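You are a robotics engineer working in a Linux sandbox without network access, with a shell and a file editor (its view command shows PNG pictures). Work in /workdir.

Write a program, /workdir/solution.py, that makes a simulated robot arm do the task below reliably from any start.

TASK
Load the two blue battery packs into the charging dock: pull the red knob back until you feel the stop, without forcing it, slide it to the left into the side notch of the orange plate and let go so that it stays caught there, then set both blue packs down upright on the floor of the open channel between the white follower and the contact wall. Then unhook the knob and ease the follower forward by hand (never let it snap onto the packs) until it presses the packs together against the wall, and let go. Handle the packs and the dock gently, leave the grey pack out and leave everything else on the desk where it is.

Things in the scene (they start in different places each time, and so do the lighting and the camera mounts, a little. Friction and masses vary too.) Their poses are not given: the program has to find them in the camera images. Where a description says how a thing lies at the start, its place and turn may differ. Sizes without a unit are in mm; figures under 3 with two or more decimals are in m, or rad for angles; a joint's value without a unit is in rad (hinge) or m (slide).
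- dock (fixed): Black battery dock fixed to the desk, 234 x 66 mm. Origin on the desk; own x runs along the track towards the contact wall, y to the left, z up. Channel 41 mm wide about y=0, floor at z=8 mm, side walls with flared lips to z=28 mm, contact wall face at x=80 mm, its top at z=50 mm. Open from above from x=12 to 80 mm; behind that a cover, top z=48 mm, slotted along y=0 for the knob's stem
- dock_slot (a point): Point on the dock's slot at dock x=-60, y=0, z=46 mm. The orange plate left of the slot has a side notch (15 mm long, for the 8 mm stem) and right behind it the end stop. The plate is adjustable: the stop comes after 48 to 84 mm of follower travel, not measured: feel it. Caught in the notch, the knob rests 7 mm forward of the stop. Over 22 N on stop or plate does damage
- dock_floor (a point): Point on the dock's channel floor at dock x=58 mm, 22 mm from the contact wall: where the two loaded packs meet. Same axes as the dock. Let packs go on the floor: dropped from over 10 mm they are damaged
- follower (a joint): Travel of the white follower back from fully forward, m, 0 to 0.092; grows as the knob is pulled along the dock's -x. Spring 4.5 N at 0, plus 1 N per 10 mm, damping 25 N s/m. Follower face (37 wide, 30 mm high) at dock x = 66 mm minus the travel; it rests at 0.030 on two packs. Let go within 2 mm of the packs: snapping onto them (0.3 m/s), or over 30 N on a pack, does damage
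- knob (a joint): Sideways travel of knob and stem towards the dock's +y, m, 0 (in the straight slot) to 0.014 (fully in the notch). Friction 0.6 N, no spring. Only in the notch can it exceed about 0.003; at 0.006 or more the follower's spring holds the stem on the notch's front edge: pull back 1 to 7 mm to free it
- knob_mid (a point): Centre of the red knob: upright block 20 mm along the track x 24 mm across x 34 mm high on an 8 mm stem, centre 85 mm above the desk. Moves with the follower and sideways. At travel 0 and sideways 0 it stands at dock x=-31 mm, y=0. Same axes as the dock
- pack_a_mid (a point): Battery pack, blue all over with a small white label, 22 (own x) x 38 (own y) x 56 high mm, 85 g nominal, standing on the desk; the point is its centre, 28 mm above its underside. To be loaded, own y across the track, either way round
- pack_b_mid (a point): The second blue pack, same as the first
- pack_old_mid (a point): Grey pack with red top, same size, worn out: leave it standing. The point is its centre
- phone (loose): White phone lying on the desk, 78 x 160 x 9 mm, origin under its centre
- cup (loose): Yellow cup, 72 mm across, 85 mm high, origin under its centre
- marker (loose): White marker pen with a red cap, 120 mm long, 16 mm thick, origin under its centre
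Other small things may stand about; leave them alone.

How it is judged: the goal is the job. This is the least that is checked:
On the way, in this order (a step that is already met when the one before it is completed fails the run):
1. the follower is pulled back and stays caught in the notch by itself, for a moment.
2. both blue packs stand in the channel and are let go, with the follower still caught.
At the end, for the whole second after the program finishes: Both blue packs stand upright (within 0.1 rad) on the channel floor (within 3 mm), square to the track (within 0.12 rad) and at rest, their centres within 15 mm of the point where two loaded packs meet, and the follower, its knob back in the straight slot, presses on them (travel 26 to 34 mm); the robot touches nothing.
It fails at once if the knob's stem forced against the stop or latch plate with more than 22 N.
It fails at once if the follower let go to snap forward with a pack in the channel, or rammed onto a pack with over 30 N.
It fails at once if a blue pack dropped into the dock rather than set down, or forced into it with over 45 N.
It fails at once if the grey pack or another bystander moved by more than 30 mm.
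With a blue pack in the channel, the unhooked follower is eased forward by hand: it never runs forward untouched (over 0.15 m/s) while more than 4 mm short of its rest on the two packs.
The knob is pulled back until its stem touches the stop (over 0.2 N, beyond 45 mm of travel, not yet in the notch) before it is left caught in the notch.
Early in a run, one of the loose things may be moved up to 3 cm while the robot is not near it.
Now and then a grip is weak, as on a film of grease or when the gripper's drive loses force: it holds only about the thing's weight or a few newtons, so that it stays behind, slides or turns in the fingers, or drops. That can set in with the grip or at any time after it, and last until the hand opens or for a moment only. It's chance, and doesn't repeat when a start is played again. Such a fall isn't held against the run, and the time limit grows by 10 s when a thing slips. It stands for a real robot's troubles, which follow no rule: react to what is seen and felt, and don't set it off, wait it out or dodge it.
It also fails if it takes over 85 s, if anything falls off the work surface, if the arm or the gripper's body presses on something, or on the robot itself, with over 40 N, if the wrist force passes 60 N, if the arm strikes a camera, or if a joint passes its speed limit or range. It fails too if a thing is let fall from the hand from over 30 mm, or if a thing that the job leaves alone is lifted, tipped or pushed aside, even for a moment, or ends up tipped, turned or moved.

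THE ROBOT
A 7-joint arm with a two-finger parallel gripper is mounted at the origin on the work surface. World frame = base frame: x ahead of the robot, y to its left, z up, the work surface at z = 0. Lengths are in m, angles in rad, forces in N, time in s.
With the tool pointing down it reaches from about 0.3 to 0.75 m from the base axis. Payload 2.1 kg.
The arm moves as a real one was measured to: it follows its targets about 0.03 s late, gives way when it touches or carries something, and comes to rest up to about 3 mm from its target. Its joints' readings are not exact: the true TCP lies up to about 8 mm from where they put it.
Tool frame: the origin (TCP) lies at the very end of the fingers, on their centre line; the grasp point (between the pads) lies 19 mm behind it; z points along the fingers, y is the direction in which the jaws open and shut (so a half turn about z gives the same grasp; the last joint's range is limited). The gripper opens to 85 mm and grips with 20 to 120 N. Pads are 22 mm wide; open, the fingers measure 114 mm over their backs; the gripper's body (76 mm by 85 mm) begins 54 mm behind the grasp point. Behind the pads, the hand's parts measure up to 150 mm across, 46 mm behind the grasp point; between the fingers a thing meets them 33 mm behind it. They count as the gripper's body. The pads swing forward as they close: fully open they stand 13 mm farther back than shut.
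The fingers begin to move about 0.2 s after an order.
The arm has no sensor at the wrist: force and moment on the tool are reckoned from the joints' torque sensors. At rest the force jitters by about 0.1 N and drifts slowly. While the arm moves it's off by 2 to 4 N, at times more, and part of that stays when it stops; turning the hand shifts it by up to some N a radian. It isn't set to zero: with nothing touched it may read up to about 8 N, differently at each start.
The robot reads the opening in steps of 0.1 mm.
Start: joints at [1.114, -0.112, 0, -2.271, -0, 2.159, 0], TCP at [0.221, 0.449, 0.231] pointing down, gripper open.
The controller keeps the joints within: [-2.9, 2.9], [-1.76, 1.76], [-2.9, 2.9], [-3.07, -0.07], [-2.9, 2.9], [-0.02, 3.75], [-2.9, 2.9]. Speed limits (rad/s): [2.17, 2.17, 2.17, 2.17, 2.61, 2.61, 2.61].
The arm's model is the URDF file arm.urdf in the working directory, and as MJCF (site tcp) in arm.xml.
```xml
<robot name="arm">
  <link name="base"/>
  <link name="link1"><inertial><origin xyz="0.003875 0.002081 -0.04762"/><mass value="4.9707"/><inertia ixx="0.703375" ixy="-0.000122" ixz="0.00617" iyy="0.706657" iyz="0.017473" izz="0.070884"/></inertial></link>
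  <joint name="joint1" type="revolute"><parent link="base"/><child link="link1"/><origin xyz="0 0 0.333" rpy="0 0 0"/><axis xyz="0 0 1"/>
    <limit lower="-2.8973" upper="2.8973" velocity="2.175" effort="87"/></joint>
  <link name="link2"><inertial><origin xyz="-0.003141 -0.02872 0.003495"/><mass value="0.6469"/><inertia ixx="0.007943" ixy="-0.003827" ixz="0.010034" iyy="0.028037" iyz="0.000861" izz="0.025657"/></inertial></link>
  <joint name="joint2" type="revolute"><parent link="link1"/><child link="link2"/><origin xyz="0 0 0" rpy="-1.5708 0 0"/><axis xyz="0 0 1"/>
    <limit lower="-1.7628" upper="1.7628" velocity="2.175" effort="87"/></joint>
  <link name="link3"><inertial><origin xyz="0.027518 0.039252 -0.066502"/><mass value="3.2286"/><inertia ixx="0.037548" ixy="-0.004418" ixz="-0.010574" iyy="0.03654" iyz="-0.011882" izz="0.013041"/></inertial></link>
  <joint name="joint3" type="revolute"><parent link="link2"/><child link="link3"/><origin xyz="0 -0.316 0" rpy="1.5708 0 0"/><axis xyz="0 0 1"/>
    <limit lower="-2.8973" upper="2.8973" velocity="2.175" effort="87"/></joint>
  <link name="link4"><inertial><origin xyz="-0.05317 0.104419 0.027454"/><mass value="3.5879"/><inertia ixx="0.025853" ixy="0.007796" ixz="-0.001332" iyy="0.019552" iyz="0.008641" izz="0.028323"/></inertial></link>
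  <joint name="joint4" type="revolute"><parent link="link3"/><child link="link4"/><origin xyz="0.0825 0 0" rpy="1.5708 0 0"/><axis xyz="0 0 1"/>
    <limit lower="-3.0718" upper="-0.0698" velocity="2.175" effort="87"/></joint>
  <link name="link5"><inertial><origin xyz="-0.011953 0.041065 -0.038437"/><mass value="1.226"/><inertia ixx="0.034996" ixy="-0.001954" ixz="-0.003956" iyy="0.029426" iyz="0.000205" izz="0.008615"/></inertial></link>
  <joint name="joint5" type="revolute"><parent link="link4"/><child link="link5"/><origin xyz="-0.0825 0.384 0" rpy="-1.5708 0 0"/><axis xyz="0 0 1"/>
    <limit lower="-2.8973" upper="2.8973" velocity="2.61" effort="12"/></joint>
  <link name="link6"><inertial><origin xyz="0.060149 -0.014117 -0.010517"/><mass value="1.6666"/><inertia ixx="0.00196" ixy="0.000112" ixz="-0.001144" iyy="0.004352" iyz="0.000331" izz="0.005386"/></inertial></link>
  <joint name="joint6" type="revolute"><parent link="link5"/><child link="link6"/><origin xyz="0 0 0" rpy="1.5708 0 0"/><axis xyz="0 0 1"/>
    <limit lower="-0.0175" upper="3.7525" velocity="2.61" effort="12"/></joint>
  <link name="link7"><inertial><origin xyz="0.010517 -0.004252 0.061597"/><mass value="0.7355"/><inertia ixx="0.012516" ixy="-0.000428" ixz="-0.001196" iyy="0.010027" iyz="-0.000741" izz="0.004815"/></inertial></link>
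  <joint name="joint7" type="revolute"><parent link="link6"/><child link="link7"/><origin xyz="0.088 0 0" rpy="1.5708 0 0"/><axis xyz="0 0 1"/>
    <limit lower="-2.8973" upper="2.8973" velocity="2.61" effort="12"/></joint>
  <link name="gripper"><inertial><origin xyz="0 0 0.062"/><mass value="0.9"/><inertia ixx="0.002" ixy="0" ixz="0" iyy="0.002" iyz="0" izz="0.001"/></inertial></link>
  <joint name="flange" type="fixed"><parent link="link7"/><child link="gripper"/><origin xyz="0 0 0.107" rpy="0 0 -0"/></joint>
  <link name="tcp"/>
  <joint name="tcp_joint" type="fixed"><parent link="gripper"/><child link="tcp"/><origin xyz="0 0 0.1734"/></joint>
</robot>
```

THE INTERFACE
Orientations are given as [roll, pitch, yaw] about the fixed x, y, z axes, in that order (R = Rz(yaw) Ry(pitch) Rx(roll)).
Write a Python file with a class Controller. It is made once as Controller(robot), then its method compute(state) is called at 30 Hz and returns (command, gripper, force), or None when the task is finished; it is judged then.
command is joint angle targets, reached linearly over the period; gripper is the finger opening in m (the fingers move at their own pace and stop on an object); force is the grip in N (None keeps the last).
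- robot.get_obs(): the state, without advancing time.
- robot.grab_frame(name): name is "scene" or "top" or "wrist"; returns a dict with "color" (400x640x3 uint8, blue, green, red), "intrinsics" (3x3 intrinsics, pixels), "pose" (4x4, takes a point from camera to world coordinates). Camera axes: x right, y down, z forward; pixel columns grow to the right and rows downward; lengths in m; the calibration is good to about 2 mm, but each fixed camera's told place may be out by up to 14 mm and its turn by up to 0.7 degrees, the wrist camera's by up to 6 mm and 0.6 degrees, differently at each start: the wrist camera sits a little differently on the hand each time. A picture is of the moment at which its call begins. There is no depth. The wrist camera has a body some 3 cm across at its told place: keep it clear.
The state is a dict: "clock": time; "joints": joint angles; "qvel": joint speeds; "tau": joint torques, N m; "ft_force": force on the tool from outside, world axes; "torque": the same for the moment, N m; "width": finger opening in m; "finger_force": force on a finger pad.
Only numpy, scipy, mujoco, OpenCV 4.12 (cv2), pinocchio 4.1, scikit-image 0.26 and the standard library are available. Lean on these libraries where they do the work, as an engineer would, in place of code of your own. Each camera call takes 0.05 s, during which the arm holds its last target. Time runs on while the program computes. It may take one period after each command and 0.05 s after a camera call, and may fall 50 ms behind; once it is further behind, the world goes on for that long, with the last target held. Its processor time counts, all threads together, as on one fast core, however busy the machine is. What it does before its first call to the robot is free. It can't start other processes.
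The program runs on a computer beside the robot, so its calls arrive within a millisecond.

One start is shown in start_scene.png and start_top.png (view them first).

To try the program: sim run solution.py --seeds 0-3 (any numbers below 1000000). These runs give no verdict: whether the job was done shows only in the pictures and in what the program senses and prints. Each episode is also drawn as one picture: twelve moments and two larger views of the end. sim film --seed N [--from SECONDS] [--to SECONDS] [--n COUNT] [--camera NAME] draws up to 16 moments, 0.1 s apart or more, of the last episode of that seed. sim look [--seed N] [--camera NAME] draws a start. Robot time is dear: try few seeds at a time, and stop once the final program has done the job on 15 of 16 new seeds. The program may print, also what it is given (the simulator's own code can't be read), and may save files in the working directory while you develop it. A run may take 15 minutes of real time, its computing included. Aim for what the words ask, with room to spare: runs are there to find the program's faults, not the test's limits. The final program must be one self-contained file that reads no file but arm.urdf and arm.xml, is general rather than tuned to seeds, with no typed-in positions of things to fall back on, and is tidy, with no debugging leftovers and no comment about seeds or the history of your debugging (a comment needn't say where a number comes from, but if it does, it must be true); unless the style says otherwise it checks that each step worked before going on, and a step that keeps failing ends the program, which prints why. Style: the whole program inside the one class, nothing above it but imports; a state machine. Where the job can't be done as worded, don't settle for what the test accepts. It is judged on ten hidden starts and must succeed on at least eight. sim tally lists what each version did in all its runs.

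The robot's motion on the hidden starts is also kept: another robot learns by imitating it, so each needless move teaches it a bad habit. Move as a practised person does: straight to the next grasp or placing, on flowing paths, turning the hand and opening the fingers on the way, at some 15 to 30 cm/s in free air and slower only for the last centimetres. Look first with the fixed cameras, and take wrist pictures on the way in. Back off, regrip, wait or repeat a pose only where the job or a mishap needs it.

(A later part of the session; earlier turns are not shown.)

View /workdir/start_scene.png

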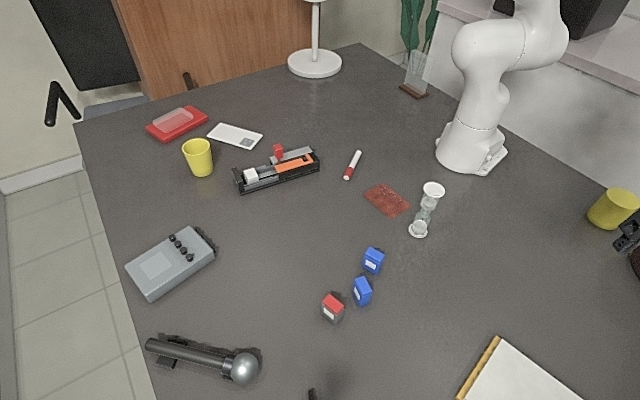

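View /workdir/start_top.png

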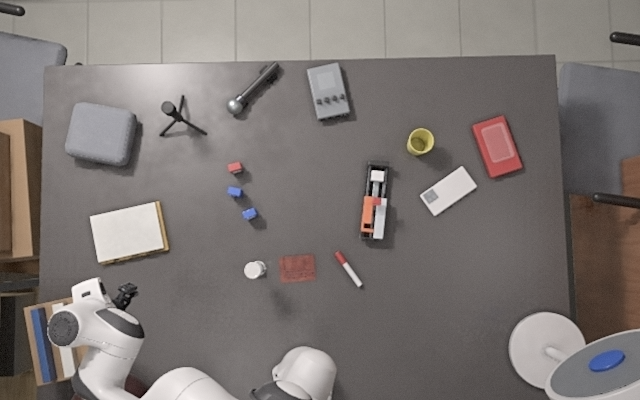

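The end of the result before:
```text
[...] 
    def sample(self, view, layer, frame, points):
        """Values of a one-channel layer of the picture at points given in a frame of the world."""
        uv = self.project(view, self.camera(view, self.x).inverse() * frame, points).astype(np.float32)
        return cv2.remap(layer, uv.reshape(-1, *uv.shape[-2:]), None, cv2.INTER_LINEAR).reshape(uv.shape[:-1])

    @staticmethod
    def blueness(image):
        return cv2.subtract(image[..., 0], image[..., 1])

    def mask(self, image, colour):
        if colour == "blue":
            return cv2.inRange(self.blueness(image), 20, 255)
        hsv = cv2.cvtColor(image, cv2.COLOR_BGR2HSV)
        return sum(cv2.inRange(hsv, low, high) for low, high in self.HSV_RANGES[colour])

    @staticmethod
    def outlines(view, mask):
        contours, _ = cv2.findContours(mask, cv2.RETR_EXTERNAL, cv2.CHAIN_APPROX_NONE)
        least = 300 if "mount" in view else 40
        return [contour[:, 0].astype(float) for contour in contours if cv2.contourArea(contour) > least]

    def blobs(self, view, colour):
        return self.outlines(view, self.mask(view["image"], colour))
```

View /workdir/pics/film_32_100.png

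View /workdir/pics/film_32_101.png

View /workdir/pics/film_32_102.png

View /workdir/pics/film_32_103.png

```bash
cd /workdir && sed -n 1,470p solution.py | head -c 29500
```

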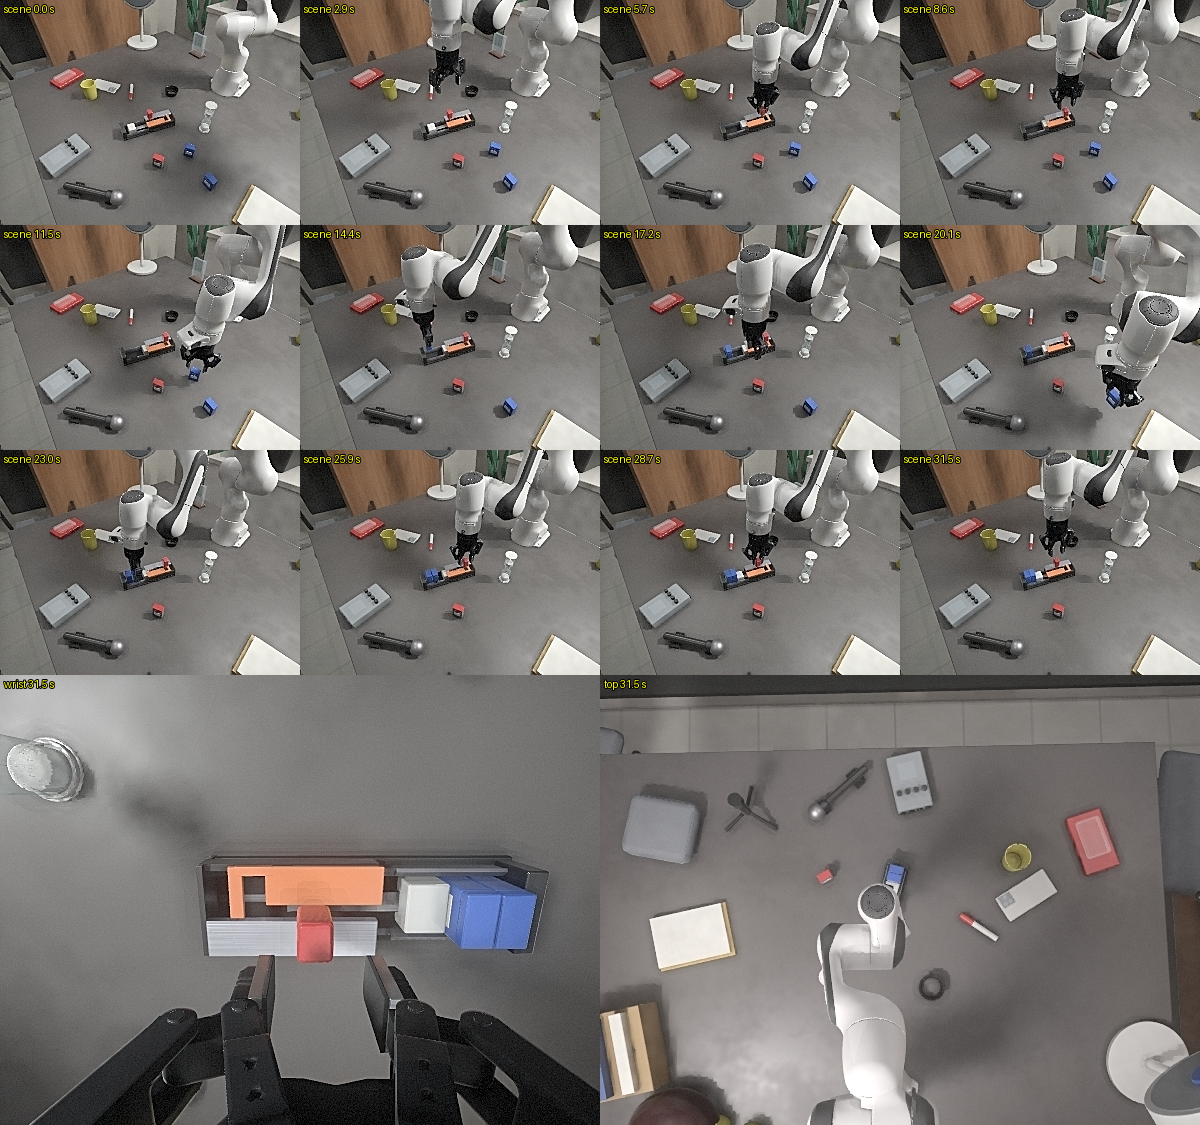

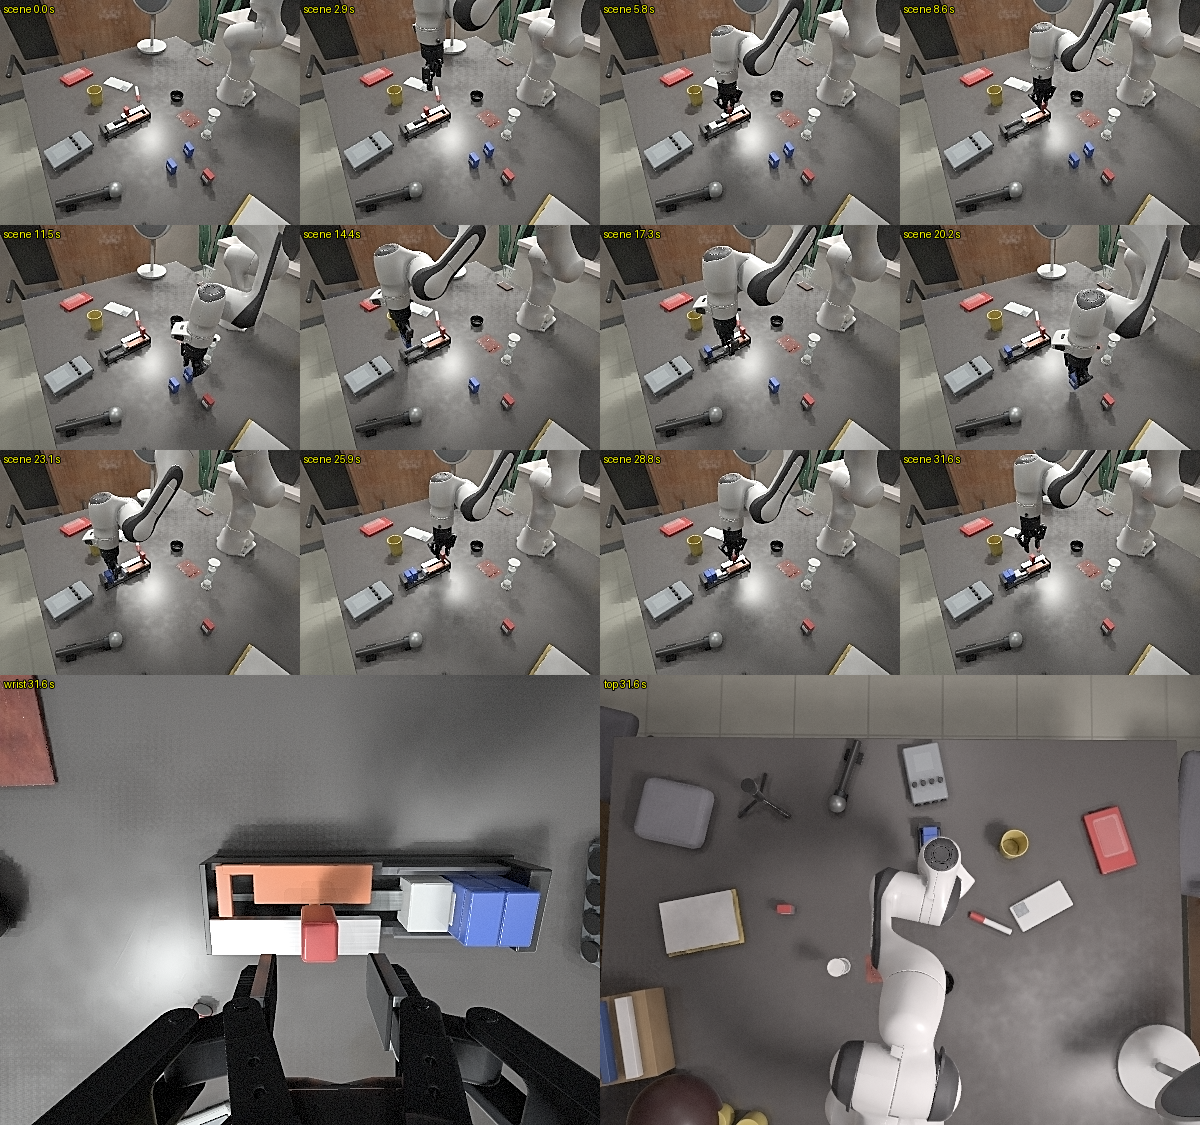

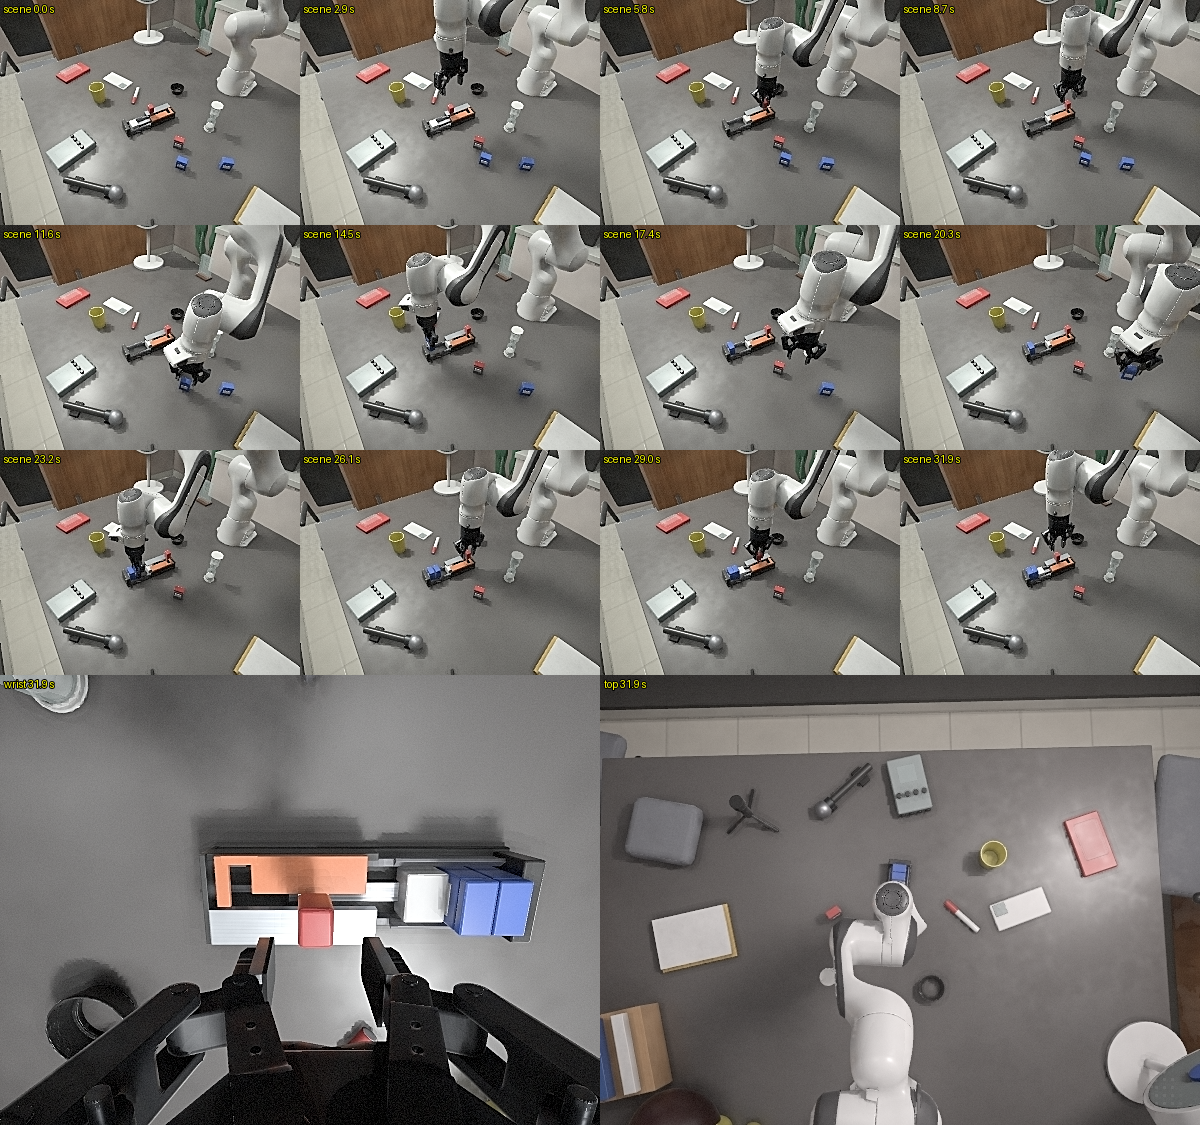

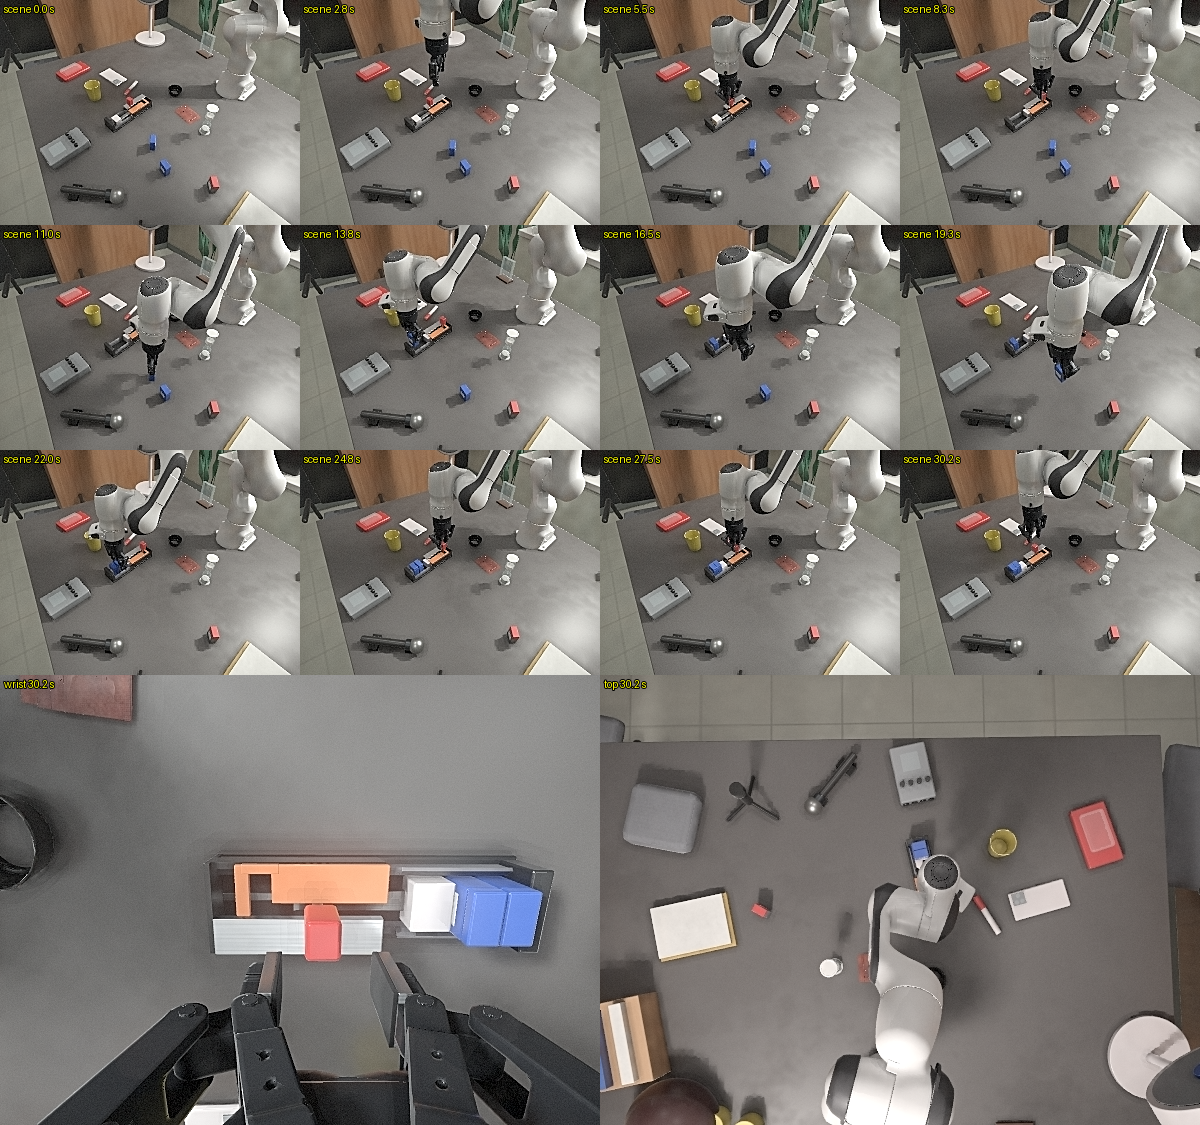

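```text
import itertools
from collections import deque

import cv2
import numpy as np
import pinocchio as pin
from scipy.optimize import least_squares
from scipy.signal.windows import tukey
from scipy.spatial.transform import Rotation


class Controller:
    """Loads the two blue battery packs into the spring-loaded charging dock.

    Each state is a generator that yields once per control period and returns the next state
    (None ends the program). Without mishaps they run in this order:

        survey, reach_dock, locate_dock, take_knob, pull_to_stop, hook,
        (reach_pack, carry, align, set_down) for each pack,
        return_to_knob, take_knob, unhook, ease_forward, inspect

    The knob is gripped along the track, so that a finger and not friction holds the spring.
    The hand's path is a sum of smooth, overlapping moves of (x, y, z, yaw, pitch).
    """

    PERIOD = 1 / 30
    TRIES = 5

    # Layout of the estimate x that every wrist picture refines, and its spread at the start.
    JOINTS, MOUNT, SHAKE = slice(0, 7), slice(7, 13), slice(13, 19)
    DOCK, YAW, STOP, TRAVEL, SIDE, PACK = slice(19, 22), 21, 22, 23, 24, slice(25, 31)
    PRIOR = np.r_[[0.006] * 7, [0.003] * 3, [0.006] * 3, [0.0002] * 3, [0.0005] * 3,
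                  0.03, 0.03, 0.1, 0.02, 0.0003, 0.0003, [0.01] * 6]
    STANDING = np.array([0.02, 0.02, 0.0015, 0.005, 0.005, 0.3])
    IN_HAND = np.array([0.005, 0.0004, 0.005, 0.005, 0.1, 0.005])

    # Visible boxes at zero travel: centre, half size, edge radius, colour.
    PACK_HALF = np.array([0.011, 0.019, 0.028])
    PARTS = {
        "strip": ((-0.075, -0.0194, 0.0468), (0.0598, 0.0136, 0), 0, "white"),
        "plate": ((0.0202, 0.0189, 0.0464), (0.040, 0.0136, 0), 0, "orange"),
        "stop": ((-0.0398, 0.0143, 0.0464), (0.005, 0.0182, 0), 0, "orange"),
        "follower": ((0.051, 0, 0.025), (0.015, 0.0185, 0.015), 0.001, "white"),
        "knob": ((-0.031, 0, 0.086), (0.0098, 0.0118, 0.017), 0.0026, "red"),
        "pack": ((0, 0, 0), PACK_HALF, 0.0015, "blue")}
    DOCK_PARTS = ("strip", "plate", "stop", "follower", "knob")
    # Blue, green and red weights of the signal that falls at the edge of each colour.
    CONTRAST = {"white": (1, 0, 0), "orange": (-0.5, 0, 1), "red": (1, -2, 1), "blue": (2.5, -2.5, 0)}
    HSV_RANGES = {"white": [((0, 0, 130), (180, 45, 255))],
                  "orange": [((7, 60, 110), (20, 255, 255))],
                  "red": [((0, 45, 60), (5, 255, 255)), ((165, 45, 60), (180, 255, 255))]}
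    CORNERS = np.array(list(itertools.product((-1, 1), repeat=3)))
    COMPASS = np.array([np.cos(np.arange(24) * np.pi / 12), np.sin(np.arange(24) * np.pi / 12)])

    FLOOR_Z, WALL_X, FOLLOWER_X, KNOB_X = 0.008, 0.080, 0.066, -0.031
    LOADED_TRAVEL, NOTCH_PLAY, NOTCH_SIDE = 0.030, 0.007, 0.0125
    KNOB_GRASP_Z, KNOB_HOVER_Z, CLEAR_Z, HIGH_Z = 0.075, 0.115, 0.132, 0.15
    KNOB_WIDTH, KNOB_OPENING, PACK_OPENING = 0.0195, 0.040, 0.049
    KNOB_GRIP, PACK_GRIP, FIRM_GRIP = 30, 25, 45
    GIVE = 0.0006  # m by which the arm yields to 1 N along the track
    LATERAL, VERTICAL = [0, 1, 3, 4], [2]

    def __init__(self, robot):
        self.robot = robot
        self.model = pin.buildModelFromUrdf("arm.urdf")
        self.data = self.model.createData()
        self.tcp = self.model.getFrameId("tcp")
        self.profile = np.cumsum(tukey(401, 0.75))
        self.profile /= self.profile[-1]

        self.x, self.covariance = np.zeros(len(self.PRIOR)), np.diag(self.PRIOR ** 2)
        self.overview = self.first_sight = None
        self.packs, self.loaded, self.held = [], [], None

        self.state = self.q = self.goal = self.pose = None
        self.moves, self.time, self.joint_offsets = [], 0.0, np.zeros(7)
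        self.forces, self.trail, self.commanded = deque(maxlen=2), deque(maxlen=4), deque(maxlen=2)
        self.trim, self.trimming = np.zeros(5), True
        self.opening, self.grip, self.squeeze, self.slipped = 0.085, self.PACK_GRIP, 0.0, False
        self.tare = self.anchor = None

        self.attempts = {}
        self.step = self.survey()

    def compute(self, state):
        self.state = state
        self.forces.append(np.array(state["ft_force"]))
        self.trail.append(self.as_vector(self.tool()))
        if self.q is None:
            self.q = np.array(state["joints"])
            self.goal = self.pose = self.trail[-1]
        if state["finger_force"] < 0.8 * self.squeeze:
            self.grip, self.squeeze, self.slipped = self.FIRM_GRIP, 0.0, True
        while True:
            try:
                next(self.step)
                return self.advance(), self.opening, self.grip
            except StopIteration as finished:
                if finished.value is None:
                    return None
                self.step = finished.value()

    def retry(self, state, reason):
        """The state in which to mend a failed step, or None once it has failed too often."""
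        self.attempts[reason] = self.attempts.get(reason, 0) + 1
        if self.attempts[reason] >= self.TRIES:
            print(f"Giving up: {reason}.")
            return None
        print(f"Trying again: {reason}.")
        return state

    # ------------------------------------------------------------------ states: the job

    def survey(self):
        """Finds the dock and the packs roughly with the fixed cameras."""
        self.overview = self.picture("top")
        found = self.find_dock(self.overview)
        self.packs = self.find_standing_packs(self.overview)
        if not found or len(self.packs) != 2:
            view = self.picture("scene")
            found = found or self.find_dock(view)
            if len(self.packs) != 2:
                self.packs = self.find_standing_packs(view)
        if not found or len(self.packs) != 2:
            yield from self.wait(0.3)
            return self.retry(self.survey, "the dock and two blue packs are not all in view")
        self.first_sight = (self.dock().translation.copy(), [pack.translation.copy() for pack in self.packs])
        return self.reach_dock

    def reach_dock(self):
        """Flies to the knob. The hand's turn between the next two pictures reveals the camera mount."""
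        hover = self.at_knob(self.CLEAR_Z)
        duration = self.duration(hover)
        self.go(hover, duration, axes=[0, 1])
        self.go(hover, duration + 0.3, axes=[3, 4], delay=0.3)
        self.go(hover, 1.5, axes=self.VERTICAL, delay=duration - 0.8)
        yield from self.wait(duration - 0.45)
        return self.locate_dock

    def locate_dock(self):
        view = self.picture()
        self.find_dock(view)
        if not (yield from self.fit(view, {"strip": 20, "plate": 20})):
            yield from self.wait(0.4)
            return self.retry(self.locate_dock, "the wrist camera does not find the dock")
        self.go(self.at_knob(self.CLEAR_Z), 0.8)
        self.opening = self.KNOB_OPENING
        self.packs = [pin.SE3(pack.rotation, pack.translation + self.survey_error()) for pack in self.packs]
        yield from self.sink(self.KNOB_HOVER_Z)
        return self.take_knob

    def take_knob(self):
        """Grips the knob from above and picks the step that its position calls for."""
        if not (yield from self.look_at_knob()):
            yield from self.wait(0.3)
            return self.retry(self.take_knob, "the knob is not seen clearly")
        # A little behind centre, so that the first finger to touch does not press the stem on the plate.
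        yield from self.descend(self.at_knob(self.KNOB_GRASP_Z, behind=0.001))
        yield from self.close(self.KNOB_WIDTH, self.KNOB_GRIP)
        self.trimming = False
        self.anchor = self.in_dock(self.trail[-1]) + (self.x[self.TRAVEL], -self.x[self.SIDE], 0)
        if not self.has_knob():
            return self.retry(self.back_off_knob, "the fingers did not close on the knob")
        if self.x[self.SIDE] > 0.004:
            return self.hook if self.packs else self.unhook
        return self.pull_to_stop if self.packs else self.ease_forward

    def pull_to_stop(self):
        """Pulls briskly to just short of where the stop was seen, then feels for it."""
        stop = self.x[self.STOP]

        def excess():
            return self.pull() - self.spring(self.travel())

        def trouble():
            return excess() > 11 or not self.has_knob()

        def at_stop():
            return self.stalled(0) and self.travel() > stop - 0.0015 and excess() > 1

        distance = stop - self.travel() + self.GIVE * self.spring(stop) - 0.010
        if distance > 0:
            self.shift(0.5 + 9 * distance, dx=-distance)
        yield from self.until_left(0.35, unless=trouble)
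        felt = yield from self.creep((-0.015, 0, 0), 0.025, lambda: trouble() or at_stop())
        if not (felt and self.has_knob() and abs(self.travel() - stop) < 0.004):
            return self.retry(self.rest_knob, "the knob did not reach the stop")
        return self.hook

    def hook(self):
        """Slides the knob into the notch and lets go once the notch has taken the spring's pull."""
        if self.pull() > self.spring(self.travel()):
            self.shift(0.3, dx=0.003)
        self.shift(0.6, dy=self.NOTCH_SIDE - self.side(), delay=0.1)
        yield from self.until_left(0.05)
        if self.pull() > 6:
            self.shift(0.55, dx=0.006)
        yield from self.until_left(0.35)
        resting = yield from self.unload(0.016, self.x[self.STOP] - self.NOTCH_PLAY)
        self.expect_knob()
        seen = yield from self.look_at_knob()
        if not (resting and seen and self.x[self.SIDE] > 0.007):
            return self.retry(self.rest_knob, "the knob is not caught in the notch")
        yield from self.let_go(self.PACK_OPENING)
        self.go(self.at_height(self.HIGH_Z), 0.85)
        self.packs.sort(key=lambda pack: np.linalg.norm(pack.translation[:2] - self.goal[:2]))
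        return self.reach_pack

    def reach_pack(self):
        """Flies to the next standing pack, looks at it on the way down and grips its wide side."""
        yield from self.until_left(0.5)
        self.opening = self.PACK_OPENING
        yield from self.fly(self.at_pack(max(self.goal[2] - 0.053, 0.06)))
        if not (yield from self.look_at_pack()):
            overhead = self.at_pack(self.CLEAR_Z - self.PACK_HALF[2])
            overhead[:2] += 0.06 * np.cos(overhead[3]), 0.06 * np.sin(overhead[3])
            self.go(overhead, 0.8)
            yield from self.until_left(0)
            if not (yield from self.look_at_pack()):
                return self.retry(self.search, "the pack does not stand where it was seen")
        yield from self.descend(self.at_pack(0.001))
        yield from self.take_pack(1)
        return self.carry

    def carry(self):
        """Lifts the pack over the other packs, and over the knob if that is in the way, to its slot."""
        path = np.linspace(self.goal[:2], self.at_slot(0)[:2], 30)
        height = 0.115 if np.linalg.norm(path - self.at_knob(0)[:2], axis=1).min() < 0.065 else 0.084
        self.go(self.at_slot(height), 0.95, axes=self.VERTICAL)
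        yield from self.until_left(0.5, unless=self.lost)
        from_desk = self.packs[0].translation[2] < self.PACK_HALF[2] + 0.004
        if from_desk and (self.lost() or self.state["finger_force"] < 0.4 * self.PACK_GRIP):
            return self.retry(self.regrip, "the grip is too weak to lift the pack")
        if not self.lost():
            yield from self.fly(self.at_slot(max(height - 0.025, 0.068)), unless=self.lost)
        if self.lost():
            return self.retry(self.search, "the pack slipped out of the fingers")
        return self.align

    def align(self):
        """Measures the pack in the fingers and the dock in one picture."""
        self.slipped = False
        flush = self.state["width"] < 2 * self.PACK_HALF[1] + 0.0015
        seen = flush and ((yield from self.look_at_held_pack()) or (yield from self.look_at_held_pack()))
        if self.lost():
            return self.retry(self.search, "the pack slipped out of the fingers")
        if not (seen and abs(self.at_slot(0)[4]) < 0.2 and abs(self.held.inverse().translation[0]) < 0.005):
            return self.retry(self.move_aside, "the pack does not sit squarely in the fingers")
        return self.set_down

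    def set_down(self):
        """Lowers the pack until it meets the channel floor, lets go and checks that it stands."""
        short = yield from self.lower(self.at_slot(0), lambda: self.slipped)
        if self.lost():
            return self.retry(self.search, "the pack slipped out of the fingers")
        if short > 0.004:
            self.go(self.at_height(self.goal[2] + 0.012), 0.45)
            yield from self.until_left(0, unless=self.lost)
            return self.retry(self.align, "the pack slipped or met something above the floor")
        self.packs[0] = self.slot(0)
        yield from self.let_go(self.PACK_OPENING)
        view = self.picture()
        self.go(self.at_height(self.CLEAR_Z), 0.95)
        if not ((yield from self.fit_standing(view, self.packs[0])) and self.is_loaded(self.packs[0])):
            yield from self.until_left(0.3)
            return self.retry(self.search, "the pack is not seen standing in the channel")
        return self.count_pack()

    def return_to_knob(self):
        yield from self.until_left(0.55)
        self.opening = self.KNOB_OPENING
        yield from self.fly(self.at_knob(self.KNOB_HOVER_Z))
        return self.take_knob

    def unhook(self):
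        """Pulls the stem off the notch's front edge and slides it into the straight slot."""
        free = self.x[self.STOP] - self.NOTCH_PLAY + 0.001
        self.shift(0.4, dx=-0.005)
        yield from self.until_left(0.25)
        yield from self.creep((-0.015, 0, 0), 0.012, lambda: self.travel() > free or not self.has_knob())
        self.shift(0.6, dy=-self.side())
        yield from self.until_left(0)
        self.expect_knob()
        if not ((yield from self.look_at_knob()) and self.x[self.SIDE] < 0.003):
            return self.retry(self.rest_knob, "the knob did not come out of the notch")
        return self.ease_forward

    def ease_forward(self):
        """Goes forward with the knob until the packs have taken the spring's pull, then lets go."""
        distance = self.travel() - self.LOADED_TRAVEL - 0.006
        if distance > 0:
            self.shift(0.6 + 18 * distance, dx=distance)
        yield from self.until_left(0.35, unless=lambda: self.pull() < -4)
        if not (yield from self.unload(0.03, self.LOADED_TRAVEL)):
            return self.retry(self.ease_forward, "the follower does not come to rest")
        self.expect_knob()
        yield from self.let_go(self.KNOB_OPENING)
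        self.go(self.at_height(self.CLEAR_Z), 0.75)
        return self.inspect

    def inspect(self):
        yield from self.until_left(0)
        view = self.picture()
        if not (yield from self.look_at_knob(view)):
            return self.retry(self.inspect, "the knob is not seen clearly")
        if abs(self.x[self.TRAVEL] - self.LOADED_TRAVEL) > 0.003 or self.x[self.SIDE] > 0.003:
            return self.retry(self.take_knob, "the follower does not rest on two packs")
        tops = np.array(list(itertools.product(self.WALL_X - np.array([0.007, 0.015, 0.029, 0.037]),
                                               (-0.013, 0, 0.013), (self.FLOOR_Z + 2 * self.PACK_HALF[2],))))
        if self.sample(view, self.mask(view["image"], "blue"), self.dock(), tops).mean() < 180:
            print("Giving up: the follower is closed, but two upright packs are not seen in the channel.")
        else:
            print("Both packs are loaded.")
        return None

    # ------------------------------------------------------------------ states: after a mishap

    def rest_knob(self):
        """Eases the knob forward until something holds it, so that it is safe to let go."""
        yield from self.unload(0.14, speed=0.025)
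        self.expect_knob()
        return self.back_off_knob

    def back_off_knob(self):
        yield from self.let_go(self.KNOB_OPENING)
        self.go(self.at_height(self.CLEAR_Z), 0.7)
        yield from self.until_left(0)
        return self.take_knob

    def regrip(self):
        """Takes a fresh grip on a pack that has stayed behind or hangs loosely in the fingers."""
        grasp = self.at_height(self.packs[0].translation[2] + 0.001)
        self.brake()
        yield from self.until_left(0, unless=self.lost)
        if not self.lost():
            yield from self.lower(grasp)
        lost = self.lost()
        yield from self.let_go(self.PACK_OPENING)
        if lost:
            return self.reach_pack
        yield from self.descend(grasp)
        yield from self.take_pack(1)
        return self.carry

    def search(self):
        """Finds a pack that has gone astray, however it lies, and decides how to get it back."""
        dropped = self.held is not None
        self.brake()
        if dropped:
            self.packs[0] = pin.SE3(self.dock().rotation, np.r_[self.pose[:2], 0.02])
        self.opening, self.squeeze, self.held = max(self.opening, self.PACK_OPENING), 0.0, None
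        self.go(self.at_height(self.HIGH_Z + 0.01), 1.0)
        sights = []
        for look in range(4):
            yield from self.until_left(0.4)
            self.opening = 0.085
            lookout = self.at_lookout(first=look == 0, dropped=dropped)
            self.go(lookout, self.duration(lookout) + 0.1)
            yield from self.until_left(0)
            yield from self.wait(0.2)
            view = self.picture()
            outline, pack = self.stray_outline(view, 0.3), None
            if outline is None:
                self.spot_from_afar()
                continue
            if self.is_clear(view, outline):
                sights.append((view, outline))
                pack, resting = yield from self.match_any_pose(sights[-2:])
            if pack is None:
                self.packs[0].translation = self.on_plane(view, outline.mean(axis=0), 0.02)
                continue
            as_put_down = not dropped and abs(pack.rotation[2, 2]) < 0.1
            pack, labelled = self.top_end_up(sights, pack)
            self.packs[0] = pack
            if self.is_loaded(pack):
                return self.count_pack()
            if len(sights) > 1 or (resting and (labelled or as_put_down)):
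                if resting and pack.rotation[2, 2] < 0.9 and self.can_turn_up(pack):
                    return self.retry(self.turn_up, "the pack has fallen over")
                return self.retry(self.retrieve, "the pack is not in its place")
        return self.retry(self.search, "the stray pack cannot be made out")

    def retrieve(self):
        """Grips the stray pack from above, wherever the fingers find room beside it."""
        grasp, axis = self.plan_grasp(self.packs[0])
        if grasp is None:
            return self.retry(self.search, "the pack lies where the fingers cannot reach it")
        yield from self.approach(grasp)
        yield from self.take_pack(axis)
        return self.carry if axis == 1 and self.held.rotation[2, 2] < -0.985 else self.move_aside

    def move_aside(self):
        """Puts the held pack down on its lowest face, on a clear stretch of the desk."""
        pitches = np.linspace(-np.pi / 4, np.pi / 4, 91)
        turns = [self.as_pose(np.r_[0, 0, 0, 0, pitch]).rotation @ self.held.rotation for pitch in pitches]
        level = int(np.argmax([np.abs(turn[2]).max() for turn in turns]))
        turn, (site, direction, _) = turns[level], self.best_clearing()
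        yaw = self.nearest(direction - self.heading(turn), np.arctan2(site[1], site[0]))
        pack = pin.SE3(pin.rpy.rpyToMatrix(0, 0, yaw) @ turn, np.r_[site[:2], np.abs(turn[2]) @ self.PACK_HALF])
        target = self.as_vector(pack * self.held.inverse())
        self.go(self.at_height(self.HIGH_Z + 0.03), 1.0)
        yield from self.until_left(0.4, unless=self.lost)
        if not self.lost():
            self.go(target, self.duration(target), axes=self.LATERAL)
            yield from self.until_left(0.3, unless=self.lost)
        return (yield from self.put_on_desk(pack, target))

    def turn_up(self):
        """Gives the pack a quarter turn towards upright: grips it leaning one way, sets it down leaning the other."""
        pack = self.packs[0]
        yaw = self.heading(pack.rotation)
        azimuth = np.arctan2(pack.translation[1], pack.translation[0])
        yaw = azimuth + (yaw - azimuth + np.pi) % (2 * np.pi) - np.pi
        along, across, _ = pin.rpy.rpyToMatrix(0, 0, yaw).T
        axis = int(np.abs(across @ pack.rotation).argmax())
        grasp = np.r_[(pack.translation + 0.004 * along)[:2], max(pack.translation[2], 0.0135), yaw, np.pi / 4]
        yield from self.approach(grasp)
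        yield from self.take_pack(axis)
        turn = pin.exp3(-np.pi / 2 * across) @ pack.rotation
        turned = pin.SE3(turn, np.r_[pack.translation[:2], np.abs(turn[2]) @ self.PACK_HALF])
        target = self.as_vector(turned * self.held.inverse())
        self.go(self.at_height(0.05), 0.8)
        self.go(target, self.duration(target), axes=self.LATERAL, delay=0.3)
        yield from self.until_left(0.2, unless=self.lost)
        return (yield from self.put_on_desk(turned, target))

    # ------------------------------------------------------------------ steps shared by the states

    def count_pack(self):
        self.loaded.append(self.packs.pop(0))
        self.attempts.clear()
        return self.reach_pack if self.packs else self.return_to_knob

    def fly(self, hover, unless=lambda: False):
        """Crosses to a hover pose at the present height and curves down into it."""
        self.go(hover, self.duration(np.r_[hover[:2], self.goal[2], hover[3:]]), axes=self.LATERAL)
        yield from self.sink(hover[2], unless)

    def sink(self, z, unless=lambda: False):
        """Blends the end of the moves under way into a gentle descent; returns when slow enough for a picture."""
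        self.go(self.at_height(z), 0.85, delay=max(0, self.left() - 0.45))
        yield from self.until_left(0.57, unless)

    def descend(self, grasp):
        """Goes down around a thing, centring on it before the fingers are beside it."""
        aside = np.linalg.norm((grasp - self.goal)[:2]) + 0.02 * abs(grasp[3] - self.goal[3])
        centring = max(0.4, 4 * np.sqrt(aside))
        self.go(grasp, centring, axes=self.LATERAL)
        yield from self.wait(centring - 0.4)
        self.go(grasp, self.duration(grasp) + 0.4, axes=self.VERTICAL)
        yield from self.until_left(0.27)

    def approach(self, grasp):
        self.opening = min(2 * self.half_width(self.packs[0], grasp[3]) + 0.014, 0.085)
        yield from self.fly(np.r_[grasp[:2], self.CLEAR_Z, grasp[3:]])
        yield from self.descend(grasp)

    def close(self, width, grip):
        """Shuts the fingers, slowly over the last millimetres, and zeroes the force just before they touch."""
        self.grip = grip
        for opening in np.linspace(width + 0.008, width - 0.003, 8):
            self.opening = opening
            yield
        self.opening, self.tare = 0.0, self.force()
        for tick in range(30):
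            before = self.state["width"]
            yield
            if tick > 6 and abs(self.state["width"] - before) < 0.0003:
                break
        self.squeeze, self.slipped = min(self.state["finger_force"], grip), False
```

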